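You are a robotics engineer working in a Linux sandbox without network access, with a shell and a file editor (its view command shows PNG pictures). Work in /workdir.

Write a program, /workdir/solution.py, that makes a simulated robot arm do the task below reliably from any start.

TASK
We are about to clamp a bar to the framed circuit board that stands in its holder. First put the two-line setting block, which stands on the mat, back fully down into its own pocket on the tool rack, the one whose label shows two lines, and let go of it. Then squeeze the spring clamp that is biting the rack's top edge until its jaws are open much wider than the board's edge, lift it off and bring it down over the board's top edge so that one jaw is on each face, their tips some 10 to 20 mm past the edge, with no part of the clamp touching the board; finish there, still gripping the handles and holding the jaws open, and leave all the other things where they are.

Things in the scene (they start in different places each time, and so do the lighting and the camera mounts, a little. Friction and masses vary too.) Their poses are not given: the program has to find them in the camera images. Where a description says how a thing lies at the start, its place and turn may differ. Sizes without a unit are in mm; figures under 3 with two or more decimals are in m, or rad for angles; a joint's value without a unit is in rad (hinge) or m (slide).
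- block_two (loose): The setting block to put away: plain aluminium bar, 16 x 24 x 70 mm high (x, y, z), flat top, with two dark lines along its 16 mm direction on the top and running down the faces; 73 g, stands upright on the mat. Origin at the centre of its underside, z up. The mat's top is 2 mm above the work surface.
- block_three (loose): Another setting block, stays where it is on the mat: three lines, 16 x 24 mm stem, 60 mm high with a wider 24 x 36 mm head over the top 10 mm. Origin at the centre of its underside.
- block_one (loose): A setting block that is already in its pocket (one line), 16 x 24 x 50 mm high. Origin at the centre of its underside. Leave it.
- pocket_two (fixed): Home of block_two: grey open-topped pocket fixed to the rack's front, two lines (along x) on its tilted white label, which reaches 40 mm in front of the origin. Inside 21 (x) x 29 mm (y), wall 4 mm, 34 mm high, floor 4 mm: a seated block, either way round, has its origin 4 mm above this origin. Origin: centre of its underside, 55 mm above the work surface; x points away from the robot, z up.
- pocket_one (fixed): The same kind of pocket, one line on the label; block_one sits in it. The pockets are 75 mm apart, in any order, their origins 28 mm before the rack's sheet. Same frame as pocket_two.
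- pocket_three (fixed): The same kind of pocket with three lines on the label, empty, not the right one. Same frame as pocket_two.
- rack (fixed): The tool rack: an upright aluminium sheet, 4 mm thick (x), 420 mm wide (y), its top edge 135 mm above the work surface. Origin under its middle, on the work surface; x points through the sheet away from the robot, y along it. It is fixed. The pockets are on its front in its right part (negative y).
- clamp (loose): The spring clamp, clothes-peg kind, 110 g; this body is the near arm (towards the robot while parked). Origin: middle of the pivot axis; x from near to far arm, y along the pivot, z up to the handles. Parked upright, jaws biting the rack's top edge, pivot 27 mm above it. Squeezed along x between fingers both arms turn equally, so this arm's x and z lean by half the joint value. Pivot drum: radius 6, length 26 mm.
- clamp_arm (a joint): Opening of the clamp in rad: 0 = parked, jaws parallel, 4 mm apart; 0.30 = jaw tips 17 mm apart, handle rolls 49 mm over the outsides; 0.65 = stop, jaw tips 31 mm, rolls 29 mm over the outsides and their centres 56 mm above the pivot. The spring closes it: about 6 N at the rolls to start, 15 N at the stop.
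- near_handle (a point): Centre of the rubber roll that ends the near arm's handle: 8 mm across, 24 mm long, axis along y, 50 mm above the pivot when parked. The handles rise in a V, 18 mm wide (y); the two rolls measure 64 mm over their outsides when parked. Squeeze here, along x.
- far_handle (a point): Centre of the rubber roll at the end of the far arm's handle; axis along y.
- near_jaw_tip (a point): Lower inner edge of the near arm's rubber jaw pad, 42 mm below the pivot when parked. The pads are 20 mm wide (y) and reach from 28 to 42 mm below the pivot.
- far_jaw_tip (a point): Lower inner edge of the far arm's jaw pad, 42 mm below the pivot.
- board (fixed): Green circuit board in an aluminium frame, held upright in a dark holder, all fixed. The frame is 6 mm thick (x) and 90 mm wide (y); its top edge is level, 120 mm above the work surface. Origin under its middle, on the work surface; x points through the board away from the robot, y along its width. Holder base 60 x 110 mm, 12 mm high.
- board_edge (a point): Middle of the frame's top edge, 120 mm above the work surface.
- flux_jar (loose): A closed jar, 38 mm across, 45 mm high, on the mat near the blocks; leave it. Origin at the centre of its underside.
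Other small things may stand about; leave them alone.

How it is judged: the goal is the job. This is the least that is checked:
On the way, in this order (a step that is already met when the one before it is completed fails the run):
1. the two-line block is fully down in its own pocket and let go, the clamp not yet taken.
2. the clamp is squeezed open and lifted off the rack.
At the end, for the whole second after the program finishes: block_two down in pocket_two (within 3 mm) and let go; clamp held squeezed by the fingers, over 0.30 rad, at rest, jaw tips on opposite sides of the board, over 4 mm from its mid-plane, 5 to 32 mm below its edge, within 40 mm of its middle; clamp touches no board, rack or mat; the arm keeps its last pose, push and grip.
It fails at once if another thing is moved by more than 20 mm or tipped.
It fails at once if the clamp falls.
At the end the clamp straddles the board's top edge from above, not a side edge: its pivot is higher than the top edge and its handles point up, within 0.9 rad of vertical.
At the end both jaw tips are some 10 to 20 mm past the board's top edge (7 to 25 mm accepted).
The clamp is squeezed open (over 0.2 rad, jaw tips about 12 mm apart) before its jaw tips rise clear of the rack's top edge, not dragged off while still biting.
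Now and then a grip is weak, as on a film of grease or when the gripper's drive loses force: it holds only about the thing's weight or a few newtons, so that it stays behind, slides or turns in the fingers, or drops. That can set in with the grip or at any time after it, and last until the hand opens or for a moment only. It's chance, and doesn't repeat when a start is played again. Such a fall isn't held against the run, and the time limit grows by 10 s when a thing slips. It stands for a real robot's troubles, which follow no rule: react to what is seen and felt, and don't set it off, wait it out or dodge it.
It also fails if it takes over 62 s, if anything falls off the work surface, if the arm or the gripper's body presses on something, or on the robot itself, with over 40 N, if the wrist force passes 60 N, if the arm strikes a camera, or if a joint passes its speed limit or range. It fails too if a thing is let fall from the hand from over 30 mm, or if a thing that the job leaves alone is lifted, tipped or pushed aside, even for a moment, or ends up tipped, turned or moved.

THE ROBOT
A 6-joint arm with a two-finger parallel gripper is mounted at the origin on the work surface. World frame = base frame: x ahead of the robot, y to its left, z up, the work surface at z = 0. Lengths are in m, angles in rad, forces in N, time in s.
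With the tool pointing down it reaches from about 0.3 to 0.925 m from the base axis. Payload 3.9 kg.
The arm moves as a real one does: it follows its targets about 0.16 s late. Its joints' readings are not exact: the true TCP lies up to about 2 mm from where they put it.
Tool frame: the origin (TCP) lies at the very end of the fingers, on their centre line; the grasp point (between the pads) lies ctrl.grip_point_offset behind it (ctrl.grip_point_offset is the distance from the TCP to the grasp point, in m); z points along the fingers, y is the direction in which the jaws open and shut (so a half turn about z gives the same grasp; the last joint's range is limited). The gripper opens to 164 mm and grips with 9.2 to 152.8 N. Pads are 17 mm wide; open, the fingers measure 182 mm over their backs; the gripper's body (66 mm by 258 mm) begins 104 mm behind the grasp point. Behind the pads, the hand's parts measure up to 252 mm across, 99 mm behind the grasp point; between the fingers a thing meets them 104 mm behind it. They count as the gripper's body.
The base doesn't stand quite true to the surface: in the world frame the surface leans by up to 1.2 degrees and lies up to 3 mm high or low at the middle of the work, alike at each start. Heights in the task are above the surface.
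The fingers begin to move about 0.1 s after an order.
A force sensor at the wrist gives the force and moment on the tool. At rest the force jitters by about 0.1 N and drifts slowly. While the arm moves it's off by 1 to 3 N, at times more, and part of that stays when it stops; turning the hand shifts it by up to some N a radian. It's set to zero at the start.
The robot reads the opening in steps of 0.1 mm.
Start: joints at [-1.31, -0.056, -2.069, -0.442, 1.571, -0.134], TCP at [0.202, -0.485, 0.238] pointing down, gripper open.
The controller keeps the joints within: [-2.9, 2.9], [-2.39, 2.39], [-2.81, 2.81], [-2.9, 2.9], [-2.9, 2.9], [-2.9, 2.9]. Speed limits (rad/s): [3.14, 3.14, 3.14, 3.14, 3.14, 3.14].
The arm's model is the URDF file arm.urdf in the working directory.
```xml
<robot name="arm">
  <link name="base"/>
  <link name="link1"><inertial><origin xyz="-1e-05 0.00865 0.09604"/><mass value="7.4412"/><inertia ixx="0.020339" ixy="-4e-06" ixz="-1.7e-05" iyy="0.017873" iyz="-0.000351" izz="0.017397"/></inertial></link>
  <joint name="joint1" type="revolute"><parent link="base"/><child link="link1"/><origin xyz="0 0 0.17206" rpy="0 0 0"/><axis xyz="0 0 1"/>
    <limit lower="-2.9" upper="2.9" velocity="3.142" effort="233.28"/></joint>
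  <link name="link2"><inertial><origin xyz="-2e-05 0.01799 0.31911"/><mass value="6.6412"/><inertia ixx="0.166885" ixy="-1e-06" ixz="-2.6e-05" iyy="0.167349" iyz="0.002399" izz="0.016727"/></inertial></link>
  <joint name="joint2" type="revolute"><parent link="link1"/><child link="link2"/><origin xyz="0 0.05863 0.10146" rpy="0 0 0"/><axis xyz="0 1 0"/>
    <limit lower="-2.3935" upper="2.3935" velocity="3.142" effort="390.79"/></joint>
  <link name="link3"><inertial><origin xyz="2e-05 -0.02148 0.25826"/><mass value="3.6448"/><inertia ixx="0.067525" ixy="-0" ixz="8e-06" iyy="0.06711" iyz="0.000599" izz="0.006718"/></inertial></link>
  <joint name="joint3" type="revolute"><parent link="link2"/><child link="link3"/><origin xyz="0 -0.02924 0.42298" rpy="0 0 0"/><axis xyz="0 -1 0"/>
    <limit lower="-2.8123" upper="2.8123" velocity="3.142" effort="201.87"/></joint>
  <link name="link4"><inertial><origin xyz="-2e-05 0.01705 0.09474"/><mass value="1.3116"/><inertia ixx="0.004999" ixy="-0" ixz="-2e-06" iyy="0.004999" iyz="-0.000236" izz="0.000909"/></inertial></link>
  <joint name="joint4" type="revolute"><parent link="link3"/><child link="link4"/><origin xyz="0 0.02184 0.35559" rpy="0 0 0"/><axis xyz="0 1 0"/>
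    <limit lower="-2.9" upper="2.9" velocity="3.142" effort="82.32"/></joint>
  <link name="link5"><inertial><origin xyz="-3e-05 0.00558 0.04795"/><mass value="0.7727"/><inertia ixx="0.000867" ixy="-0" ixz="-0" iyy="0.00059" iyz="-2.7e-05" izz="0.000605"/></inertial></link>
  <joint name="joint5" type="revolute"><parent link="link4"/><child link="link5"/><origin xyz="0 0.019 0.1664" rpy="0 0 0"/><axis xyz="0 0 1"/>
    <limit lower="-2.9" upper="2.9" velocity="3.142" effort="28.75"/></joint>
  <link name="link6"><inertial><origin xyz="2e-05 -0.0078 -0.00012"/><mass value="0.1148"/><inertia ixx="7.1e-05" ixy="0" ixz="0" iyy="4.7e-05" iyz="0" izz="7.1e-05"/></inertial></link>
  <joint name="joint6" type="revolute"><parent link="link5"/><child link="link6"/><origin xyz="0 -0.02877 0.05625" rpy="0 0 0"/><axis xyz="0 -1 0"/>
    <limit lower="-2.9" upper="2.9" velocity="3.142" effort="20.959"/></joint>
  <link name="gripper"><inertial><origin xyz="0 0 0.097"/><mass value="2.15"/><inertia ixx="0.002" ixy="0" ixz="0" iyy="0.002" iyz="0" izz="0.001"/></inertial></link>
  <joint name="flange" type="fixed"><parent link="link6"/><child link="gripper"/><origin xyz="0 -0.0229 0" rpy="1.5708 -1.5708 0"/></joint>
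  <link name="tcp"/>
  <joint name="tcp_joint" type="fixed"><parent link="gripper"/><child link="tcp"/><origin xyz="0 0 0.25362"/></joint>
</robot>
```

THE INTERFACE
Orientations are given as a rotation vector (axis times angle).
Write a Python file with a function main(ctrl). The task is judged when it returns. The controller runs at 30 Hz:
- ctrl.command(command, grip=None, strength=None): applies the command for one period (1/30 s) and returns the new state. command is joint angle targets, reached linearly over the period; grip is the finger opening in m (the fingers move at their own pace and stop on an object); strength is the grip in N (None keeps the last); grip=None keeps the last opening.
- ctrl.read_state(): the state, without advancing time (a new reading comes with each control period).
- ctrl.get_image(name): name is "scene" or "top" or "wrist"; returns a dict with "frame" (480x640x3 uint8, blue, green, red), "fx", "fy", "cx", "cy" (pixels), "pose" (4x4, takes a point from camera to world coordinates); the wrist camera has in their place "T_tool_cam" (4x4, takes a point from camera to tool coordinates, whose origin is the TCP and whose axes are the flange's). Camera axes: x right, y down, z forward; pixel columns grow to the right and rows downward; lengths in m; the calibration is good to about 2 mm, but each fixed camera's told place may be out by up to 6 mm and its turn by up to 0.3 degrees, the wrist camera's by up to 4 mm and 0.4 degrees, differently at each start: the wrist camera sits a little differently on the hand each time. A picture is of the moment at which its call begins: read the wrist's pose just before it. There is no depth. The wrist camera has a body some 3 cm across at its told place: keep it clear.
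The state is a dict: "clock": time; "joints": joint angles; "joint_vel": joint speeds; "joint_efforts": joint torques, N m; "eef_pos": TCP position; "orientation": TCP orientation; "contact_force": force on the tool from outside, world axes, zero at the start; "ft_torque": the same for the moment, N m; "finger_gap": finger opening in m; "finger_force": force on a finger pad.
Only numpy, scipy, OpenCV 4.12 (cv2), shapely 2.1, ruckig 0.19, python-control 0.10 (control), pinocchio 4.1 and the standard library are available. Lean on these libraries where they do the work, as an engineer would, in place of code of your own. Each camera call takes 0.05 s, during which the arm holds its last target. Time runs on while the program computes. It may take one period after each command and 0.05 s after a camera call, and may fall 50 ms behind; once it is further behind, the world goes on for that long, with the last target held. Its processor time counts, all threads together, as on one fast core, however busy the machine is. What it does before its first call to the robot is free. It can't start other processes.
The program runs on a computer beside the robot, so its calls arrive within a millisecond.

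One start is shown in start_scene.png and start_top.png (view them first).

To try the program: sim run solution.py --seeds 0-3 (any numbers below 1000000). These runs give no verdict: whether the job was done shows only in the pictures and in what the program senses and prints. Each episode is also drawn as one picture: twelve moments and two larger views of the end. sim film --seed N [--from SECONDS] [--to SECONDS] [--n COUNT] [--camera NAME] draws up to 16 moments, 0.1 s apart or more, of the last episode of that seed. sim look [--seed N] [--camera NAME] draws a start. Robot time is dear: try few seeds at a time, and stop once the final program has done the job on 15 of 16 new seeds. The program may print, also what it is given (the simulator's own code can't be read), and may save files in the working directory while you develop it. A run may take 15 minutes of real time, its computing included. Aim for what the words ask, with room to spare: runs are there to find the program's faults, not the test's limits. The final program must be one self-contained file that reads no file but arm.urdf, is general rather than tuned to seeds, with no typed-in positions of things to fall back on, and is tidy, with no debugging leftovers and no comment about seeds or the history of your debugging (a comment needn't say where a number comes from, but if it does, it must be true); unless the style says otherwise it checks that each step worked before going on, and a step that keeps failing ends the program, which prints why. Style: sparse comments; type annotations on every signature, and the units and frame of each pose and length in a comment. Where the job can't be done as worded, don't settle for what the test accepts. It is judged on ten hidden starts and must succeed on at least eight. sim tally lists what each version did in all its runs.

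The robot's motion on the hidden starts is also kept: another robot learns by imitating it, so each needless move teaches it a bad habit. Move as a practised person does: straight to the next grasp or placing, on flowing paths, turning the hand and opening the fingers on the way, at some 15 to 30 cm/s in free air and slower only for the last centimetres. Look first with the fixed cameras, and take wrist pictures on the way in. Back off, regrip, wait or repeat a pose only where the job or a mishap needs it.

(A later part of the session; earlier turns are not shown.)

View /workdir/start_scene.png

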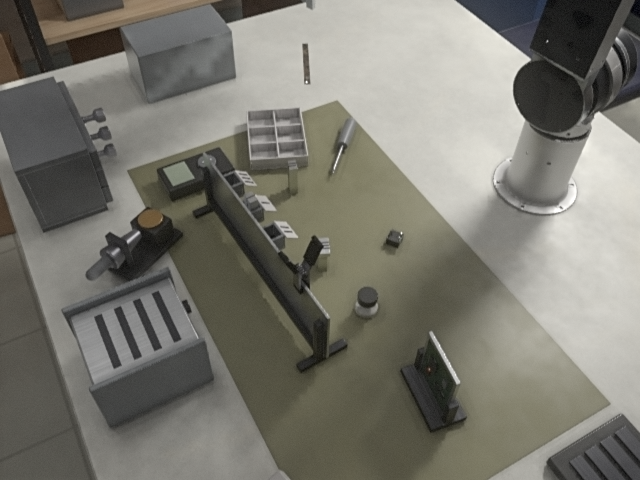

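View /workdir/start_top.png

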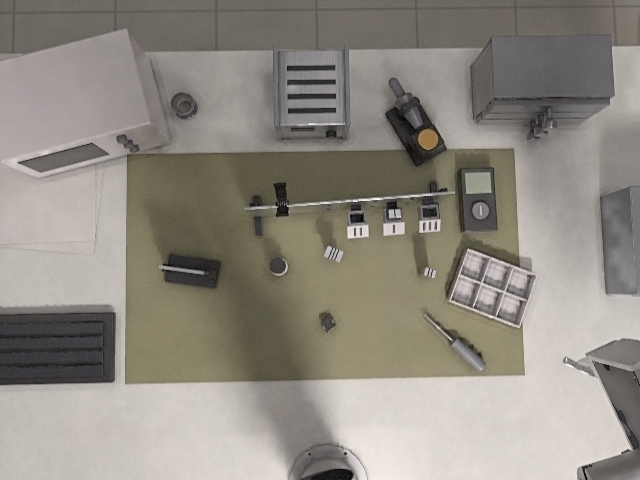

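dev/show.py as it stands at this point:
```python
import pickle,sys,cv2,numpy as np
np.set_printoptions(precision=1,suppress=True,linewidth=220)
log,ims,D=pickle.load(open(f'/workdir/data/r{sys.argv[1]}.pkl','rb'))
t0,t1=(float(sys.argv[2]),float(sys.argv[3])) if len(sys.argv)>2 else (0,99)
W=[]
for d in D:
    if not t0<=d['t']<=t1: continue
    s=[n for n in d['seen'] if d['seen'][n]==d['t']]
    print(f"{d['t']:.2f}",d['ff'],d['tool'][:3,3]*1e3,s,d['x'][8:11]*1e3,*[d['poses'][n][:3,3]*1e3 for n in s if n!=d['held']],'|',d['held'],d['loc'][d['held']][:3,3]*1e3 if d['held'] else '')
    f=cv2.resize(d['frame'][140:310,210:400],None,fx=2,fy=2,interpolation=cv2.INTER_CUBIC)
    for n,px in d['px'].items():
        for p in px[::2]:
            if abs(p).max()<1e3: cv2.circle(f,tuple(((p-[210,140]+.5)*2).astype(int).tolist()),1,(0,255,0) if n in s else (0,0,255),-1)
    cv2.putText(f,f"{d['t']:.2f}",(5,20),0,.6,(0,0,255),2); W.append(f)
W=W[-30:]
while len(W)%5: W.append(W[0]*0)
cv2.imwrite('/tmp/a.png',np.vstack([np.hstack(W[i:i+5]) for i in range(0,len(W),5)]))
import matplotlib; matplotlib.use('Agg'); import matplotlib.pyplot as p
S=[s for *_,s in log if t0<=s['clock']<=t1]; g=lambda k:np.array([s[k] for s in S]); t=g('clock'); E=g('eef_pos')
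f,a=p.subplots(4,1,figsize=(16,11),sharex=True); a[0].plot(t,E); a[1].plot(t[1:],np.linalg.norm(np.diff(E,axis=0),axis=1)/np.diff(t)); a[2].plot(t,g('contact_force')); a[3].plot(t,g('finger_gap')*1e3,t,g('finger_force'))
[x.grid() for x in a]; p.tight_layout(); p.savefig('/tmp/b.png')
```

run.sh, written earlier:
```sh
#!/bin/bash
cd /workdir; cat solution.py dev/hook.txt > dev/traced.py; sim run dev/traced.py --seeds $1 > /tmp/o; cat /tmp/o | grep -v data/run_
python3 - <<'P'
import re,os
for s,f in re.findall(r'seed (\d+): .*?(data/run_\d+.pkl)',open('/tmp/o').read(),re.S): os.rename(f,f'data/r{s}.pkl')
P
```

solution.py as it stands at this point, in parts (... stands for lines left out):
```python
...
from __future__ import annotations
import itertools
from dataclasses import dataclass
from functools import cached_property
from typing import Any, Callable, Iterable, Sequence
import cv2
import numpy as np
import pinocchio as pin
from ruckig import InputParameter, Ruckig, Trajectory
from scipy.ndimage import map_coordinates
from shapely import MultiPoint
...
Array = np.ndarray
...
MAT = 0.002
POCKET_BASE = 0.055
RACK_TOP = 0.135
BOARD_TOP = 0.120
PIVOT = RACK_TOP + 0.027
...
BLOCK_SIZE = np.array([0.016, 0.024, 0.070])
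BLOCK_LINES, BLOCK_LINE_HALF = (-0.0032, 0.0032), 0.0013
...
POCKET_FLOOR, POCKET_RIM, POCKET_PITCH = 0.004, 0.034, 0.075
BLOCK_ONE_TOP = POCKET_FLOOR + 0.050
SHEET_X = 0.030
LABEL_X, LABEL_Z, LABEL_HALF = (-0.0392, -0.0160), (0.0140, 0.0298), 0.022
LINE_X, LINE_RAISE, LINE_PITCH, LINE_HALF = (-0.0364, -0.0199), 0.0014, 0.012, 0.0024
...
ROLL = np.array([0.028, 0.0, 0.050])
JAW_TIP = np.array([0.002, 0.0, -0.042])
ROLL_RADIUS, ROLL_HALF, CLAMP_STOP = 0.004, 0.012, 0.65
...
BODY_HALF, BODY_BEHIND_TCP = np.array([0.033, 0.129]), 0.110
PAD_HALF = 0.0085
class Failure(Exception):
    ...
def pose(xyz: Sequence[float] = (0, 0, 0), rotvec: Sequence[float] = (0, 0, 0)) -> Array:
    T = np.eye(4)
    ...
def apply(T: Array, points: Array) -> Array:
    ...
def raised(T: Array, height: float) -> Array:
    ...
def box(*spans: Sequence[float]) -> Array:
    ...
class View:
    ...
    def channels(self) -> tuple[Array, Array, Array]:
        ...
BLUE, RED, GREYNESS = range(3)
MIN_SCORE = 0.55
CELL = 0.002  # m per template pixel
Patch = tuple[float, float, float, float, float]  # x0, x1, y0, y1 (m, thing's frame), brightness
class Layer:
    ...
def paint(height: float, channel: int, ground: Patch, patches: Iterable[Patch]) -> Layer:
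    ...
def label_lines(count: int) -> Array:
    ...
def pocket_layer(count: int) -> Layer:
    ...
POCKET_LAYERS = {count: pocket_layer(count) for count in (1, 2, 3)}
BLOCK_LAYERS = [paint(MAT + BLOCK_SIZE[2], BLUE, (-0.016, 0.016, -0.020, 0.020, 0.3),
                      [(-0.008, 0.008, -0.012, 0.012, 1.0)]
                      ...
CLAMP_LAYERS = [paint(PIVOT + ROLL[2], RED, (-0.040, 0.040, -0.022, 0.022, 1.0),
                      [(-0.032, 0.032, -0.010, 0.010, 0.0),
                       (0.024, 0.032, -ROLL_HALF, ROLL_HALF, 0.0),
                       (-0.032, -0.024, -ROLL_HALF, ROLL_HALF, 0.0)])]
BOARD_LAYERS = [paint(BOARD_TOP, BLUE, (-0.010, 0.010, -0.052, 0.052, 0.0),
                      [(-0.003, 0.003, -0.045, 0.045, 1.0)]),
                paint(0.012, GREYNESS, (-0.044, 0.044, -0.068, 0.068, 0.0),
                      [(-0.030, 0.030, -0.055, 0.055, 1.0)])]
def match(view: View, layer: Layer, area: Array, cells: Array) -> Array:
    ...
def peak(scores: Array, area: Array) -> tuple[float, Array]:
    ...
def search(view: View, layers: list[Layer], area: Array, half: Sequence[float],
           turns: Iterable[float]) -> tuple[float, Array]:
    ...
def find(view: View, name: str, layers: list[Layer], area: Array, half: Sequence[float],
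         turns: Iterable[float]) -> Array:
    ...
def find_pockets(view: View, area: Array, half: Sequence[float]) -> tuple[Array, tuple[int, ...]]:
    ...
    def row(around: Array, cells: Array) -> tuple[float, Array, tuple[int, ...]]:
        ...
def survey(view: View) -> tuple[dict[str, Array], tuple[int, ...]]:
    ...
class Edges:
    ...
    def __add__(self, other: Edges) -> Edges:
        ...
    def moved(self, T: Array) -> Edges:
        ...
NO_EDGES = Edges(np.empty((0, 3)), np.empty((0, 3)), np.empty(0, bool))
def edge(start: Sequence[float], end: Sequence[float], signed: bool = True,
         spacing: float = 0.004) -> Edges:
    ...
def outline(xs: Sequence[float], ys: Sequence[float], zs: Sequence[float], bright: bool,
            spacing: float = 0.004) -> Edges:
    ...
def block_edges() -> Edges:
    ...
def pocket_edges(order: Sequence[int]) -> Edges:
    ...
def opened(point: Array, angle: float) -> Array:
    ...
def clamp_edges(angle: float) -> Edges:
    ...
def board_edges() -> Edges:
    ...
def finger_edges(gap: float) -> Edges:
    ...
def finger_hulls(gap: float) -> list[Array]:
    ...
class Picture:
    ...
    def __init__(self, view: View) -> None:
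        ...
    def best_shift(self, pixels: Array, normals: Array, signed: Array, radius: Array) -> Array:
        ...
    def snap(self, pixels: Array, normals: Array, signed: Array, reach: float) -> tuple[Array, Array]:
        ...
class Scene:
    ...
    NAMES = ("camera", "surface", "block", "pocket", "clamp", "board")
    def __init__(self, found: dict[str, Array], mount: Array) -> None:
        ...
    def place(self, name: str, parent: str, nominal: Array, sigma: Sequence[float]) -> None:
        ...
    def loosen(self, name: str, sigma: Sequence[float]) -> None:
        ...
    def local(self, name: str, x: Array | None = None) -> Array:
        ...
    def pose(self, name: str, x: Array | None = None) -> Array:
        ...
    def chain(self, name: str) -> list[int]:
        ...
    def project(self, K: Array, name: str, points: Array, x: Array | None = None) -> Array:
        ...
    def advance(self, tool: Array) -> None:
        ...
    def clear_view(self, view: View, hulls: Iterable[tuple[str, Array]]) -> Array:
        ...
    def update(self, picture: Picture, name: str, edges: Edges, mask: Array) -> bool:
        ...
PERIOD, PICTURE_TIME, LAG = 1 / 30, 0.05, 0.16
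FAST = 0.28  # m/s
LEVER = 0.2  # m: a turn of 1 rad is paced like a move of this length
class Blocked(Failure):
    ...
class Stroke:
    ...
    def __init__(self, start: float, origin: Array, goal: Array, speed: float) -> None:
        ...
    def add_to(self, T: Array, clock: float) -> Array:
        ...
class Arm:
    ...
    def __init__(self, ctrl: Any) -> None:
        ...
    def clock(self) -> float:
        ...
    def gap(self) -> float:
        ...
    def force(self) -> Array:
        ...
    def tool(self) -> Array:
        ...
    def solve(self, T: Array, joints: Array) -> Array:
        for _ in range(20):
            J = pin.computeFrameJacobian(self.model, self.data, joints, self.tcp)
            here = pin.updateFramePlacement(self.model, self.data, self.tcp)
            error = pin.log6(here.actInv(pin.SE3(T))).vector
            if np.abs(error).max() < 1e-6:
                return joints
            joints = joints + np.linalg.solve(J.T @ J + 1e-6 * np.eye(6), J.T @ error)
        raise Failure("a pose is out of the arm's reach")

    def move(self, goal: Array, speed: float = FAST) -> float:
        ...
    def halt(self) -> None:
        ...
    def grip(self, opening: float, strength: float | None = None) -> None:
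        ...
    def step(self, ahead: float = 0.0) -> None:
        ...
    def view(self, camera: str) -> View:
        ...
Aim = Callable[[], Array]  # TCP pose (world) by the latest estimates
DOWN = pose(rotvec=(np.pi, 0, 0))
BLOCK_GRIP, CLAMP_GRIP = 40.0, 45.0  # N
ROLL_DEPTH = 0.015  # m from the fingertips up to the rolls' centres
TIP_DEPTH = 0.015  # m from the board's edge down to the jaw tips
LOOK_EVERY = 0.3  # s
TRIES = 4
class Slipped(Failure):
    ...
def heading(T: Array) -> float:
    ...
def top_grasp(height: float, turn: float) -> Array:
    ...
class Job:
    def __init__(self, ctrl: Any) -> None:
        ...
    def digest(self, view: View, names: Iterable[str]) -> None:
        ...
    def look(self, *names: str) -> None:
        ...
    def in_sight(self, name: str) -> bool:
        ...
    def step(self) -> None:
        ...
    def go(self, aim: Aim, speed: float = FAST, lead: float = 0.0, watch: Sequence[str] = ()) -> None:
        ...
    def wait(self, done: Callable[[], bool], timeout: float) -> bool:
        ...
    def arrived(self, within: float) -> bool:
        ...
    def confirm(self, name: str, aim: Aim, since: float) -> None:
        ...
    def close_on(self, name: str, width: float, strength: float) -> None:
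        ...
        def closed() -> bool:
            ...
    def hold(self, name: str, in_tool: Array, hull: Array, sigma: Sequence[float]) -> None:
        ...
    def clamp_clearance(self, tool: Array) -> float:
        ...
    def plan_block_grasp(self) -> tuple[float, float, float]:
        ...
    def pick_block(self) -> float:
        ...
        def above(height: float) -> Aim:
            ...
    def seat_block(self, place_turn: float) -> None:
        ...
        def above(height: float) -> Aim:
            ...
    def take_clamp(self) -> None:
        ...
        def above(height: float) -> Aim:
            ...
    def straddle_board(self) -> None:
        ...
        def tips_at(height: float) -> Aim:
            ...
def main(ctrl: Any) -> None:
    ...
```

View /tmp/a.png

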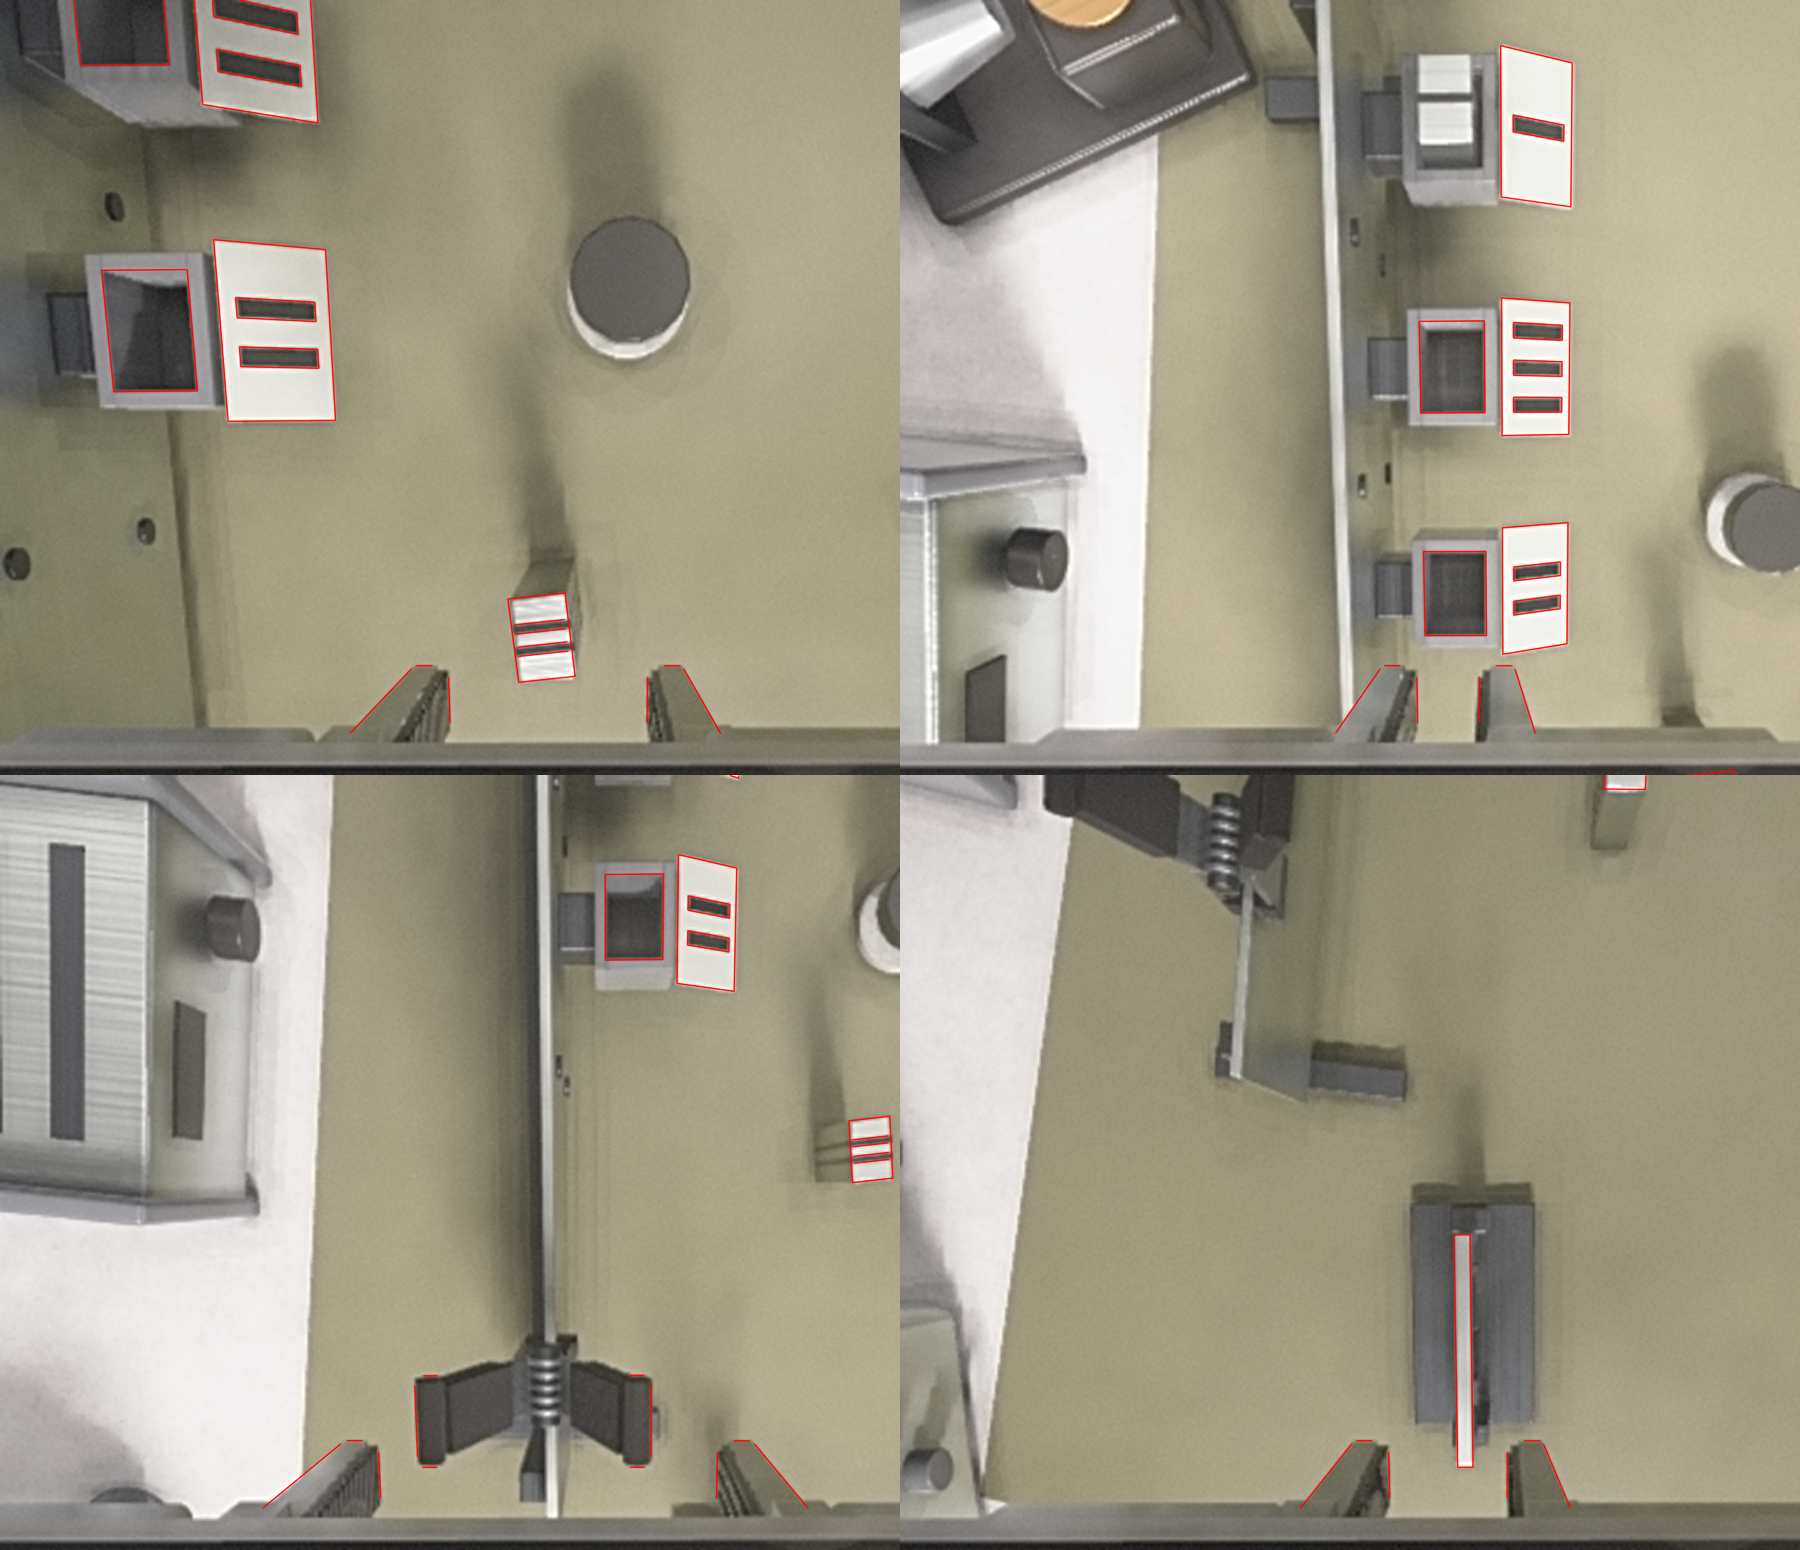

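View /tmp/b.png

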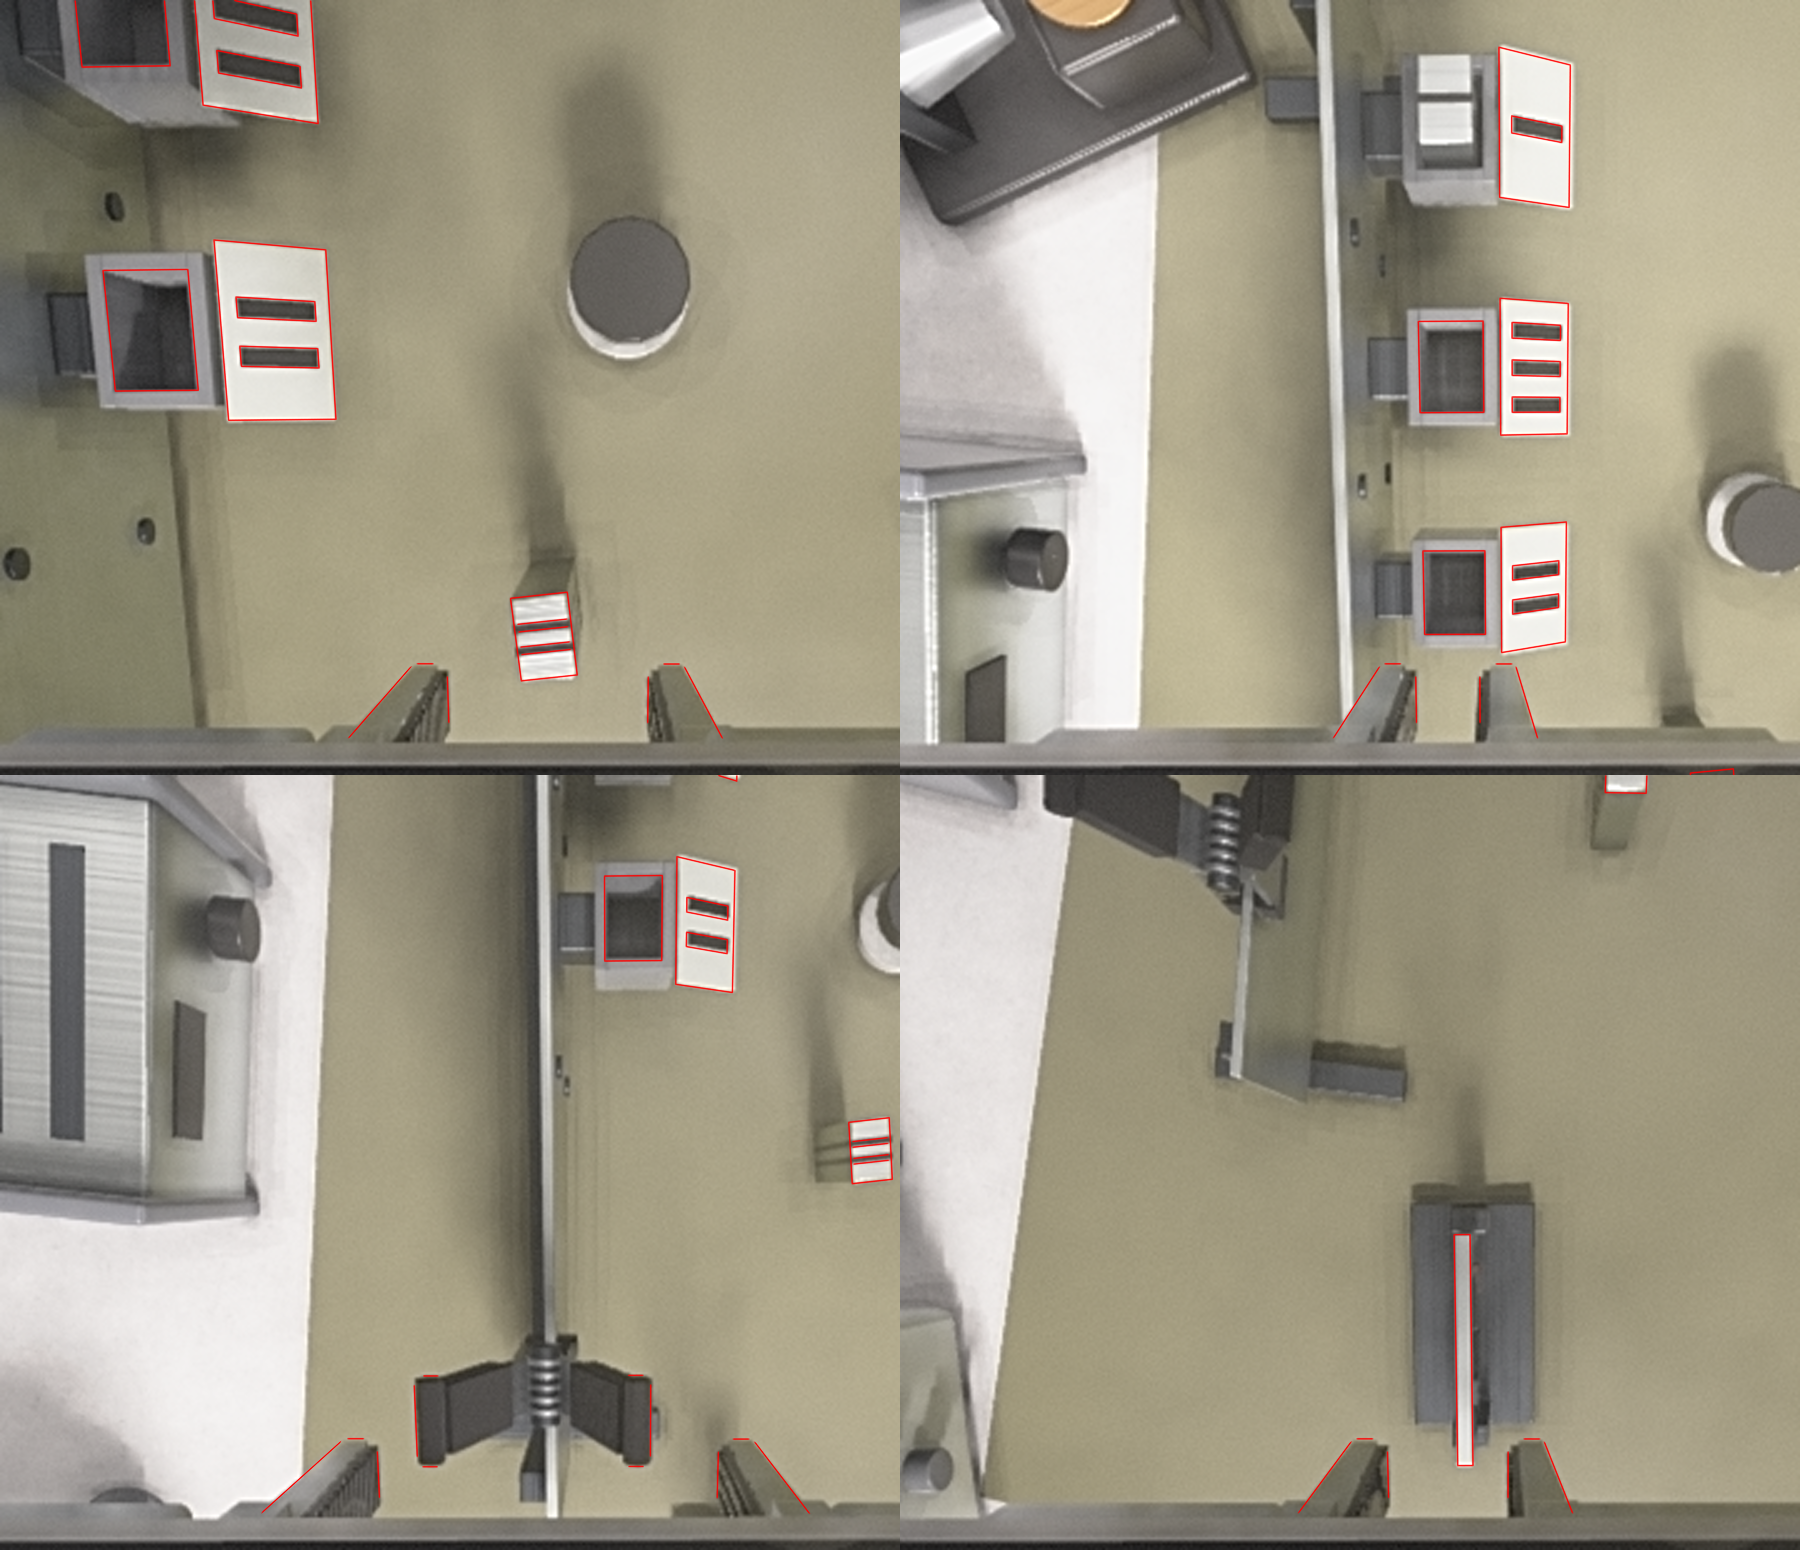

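```bash
cd /workdir; python3 - <<'E'
s=open('solution.py').read()
s=s.replace("""            here = pin.updateFramePlacement(self.model, self.data, self.tcp)
            error = pin.log6(here.actInv""","""            pin.framesForwardKinematics(self.model, self.data, joints)
            error = pin.log6(self.data.oMf[self.tcp].actInv""")
open('solution.py','w').write(s)
E
dev/run.sh 1; python3 dev/show.py 1
```

```text
seed 1: ran (15.46 s, 0.19 s of it while the program computed)
  peaks (forces smoothed over 0.04 s; joint_speed as a share of its limit): {'wrist_N': 3.67, 'joint_speed': 0.33}
  printed:
    seated -0.0028188705195544075 [-0.29966551 -0.29234699 -0.45770599]
    Done.
seed 1 drawn, picture: /workdir/pics/film_17_1.png
1 run
0.36 0 [ 201.9 -484.5  238.4] [] [0. 0. 0.] | None 
1.91 1 [ 344.4 -208.1  194. ] ['pocket'] [-2.6  1.6  5.9] [583.  -29.6  52.3] | None 
2.33 1 [ 398.8 -109.4  175.5] ['pocket'] [-3.2 -1.3  9.2] [582.2 -29.8  51.8] | None 
2.74 2 [451.5  -9.3 158.2] ['pocket'] [-3.3  0.4  9.9] [581.9 -30.2  51.7] | None 
3.12 3 [478.1  40.6 133.2] ['pocket', 'block'] [-3.3 -0.6 10.1] [581.8 -30.5  51.7] [478.   41.4  -0.4] | None 
3.54 4 [478.6  42.2  82.6] ['block'] [-3.8 -2.   8.7] [478.   41.6  -1.2] | None 
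4.36 4 [478.7  41.8  41.2] ['block'] [-3.7 -2.1  8.7] | block [-0.2 -0.1 42.4]
4.78 4 [476.7  41.8  52.3] ['pocket', 'block'] [-3.2 -1.7  8.8] [581.9 -30.6  52. ] | block [-0.3 -0.1 42.6]
5.19 4 [478.7  41.7 141.4] ['pocket', 'block'] [-3.  -1.4  9.4] [581.8 -30.7  52.2] | block [-0.4 -0.1 42.7]
5.61 4 [525.9   9.1 162.3] ['pocket', 'block'] [-2.8 -0.2 10.4] [581.7 -30.6  52.4] | block [-0.5 -0.2 42.9]
6.03 4 [580.2 -29.8 159.5] ['pocket', 'block'] [-2.6 -0.2 12.1] [581.6 -30.7  52.6] | block [-0.5 -0.2 43.2]
7.94 4 [582.1 -31.2  97. ] ['pocket'] [-2.8 -0.1 13.8] [581.6 -30.5  52.5] | None 
8.36 4 [581.2 -31.1 122.6] ['pocket', 'block'] [-2.8 -0.3 15.3] [581.6 -30.6  52.4] [580.9 -31.5  56. ] | None 
8.78 4 [582.7 -30.9 223.6] ['pocket'] [-2.8 -0.  15. ] [581.5 -30.6  52.4] | None 
9.19 4 [588.3  35.4 244.4] ['pocket'] [-2.9  0.  14.8] [581.4 -30.7  52.3] | None 
9.61 4 [595.8 122.3 244.1] ['clamp'] [-2.9 -0.1 14.3] [595.2 130.4 159.1] | None 
10.03 4 [595.7 130.  221.5] ['clamp'] [-2.9 -0.1 14.3] [595.1 130.4 159.1] | None 
10.44 4 [595.4 130.4 197.6] ['clamp'] [-2.9  0.1 14.2] [595.2 130.5 159.1] | None 
11.12 4 [595.5 130.5 194. ] [] [-2.9  0.1 14.2] | clamp [ 0.  -0.  42.5]
11.54 4 [594.9 130.4 203.8] [] [-2.9  0.1 14.2] | clamp [ 0.  -0.  42.5]
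11.96 4 [594.  133.3 233.9] [] [-2.9  0.1 14.2] | clamp [ 0.  -0.  42.5]
12.38 4 [545.7 200.5 234.7] [] [-2.9  0.1 14.2] | clamp [ 0.  -0.  42.5]
12.79 4 [493.6 272.7 235.2] ['board'] [-3.   0.1 14.2] [486.9 275.   -1.6] | clamp [ 0.  -0.  42.5]
13.21 4 [489.4 275.6 212.5] ['board'] [-3.   0.1 14.2] [486.9 275.   -1.6] | clamp [ 0.  -0.  42.5]
13.62 4 [489.7 275.  194.4] ['board'] [-3.   0.1 14.2] [486.9 275.1  -1.7] | clamp [ 0.  -0.  42.5]
14.01 4 [489.6 275.  185.2] ['board'] [-3.1  0.  14.2] [486.9 275.1  -1.8] | clamp [ 0.  -0.  42.5]
```

View /tmp/a.png

View /tmp/b.png

View /workdir/pics/film_17_1.png

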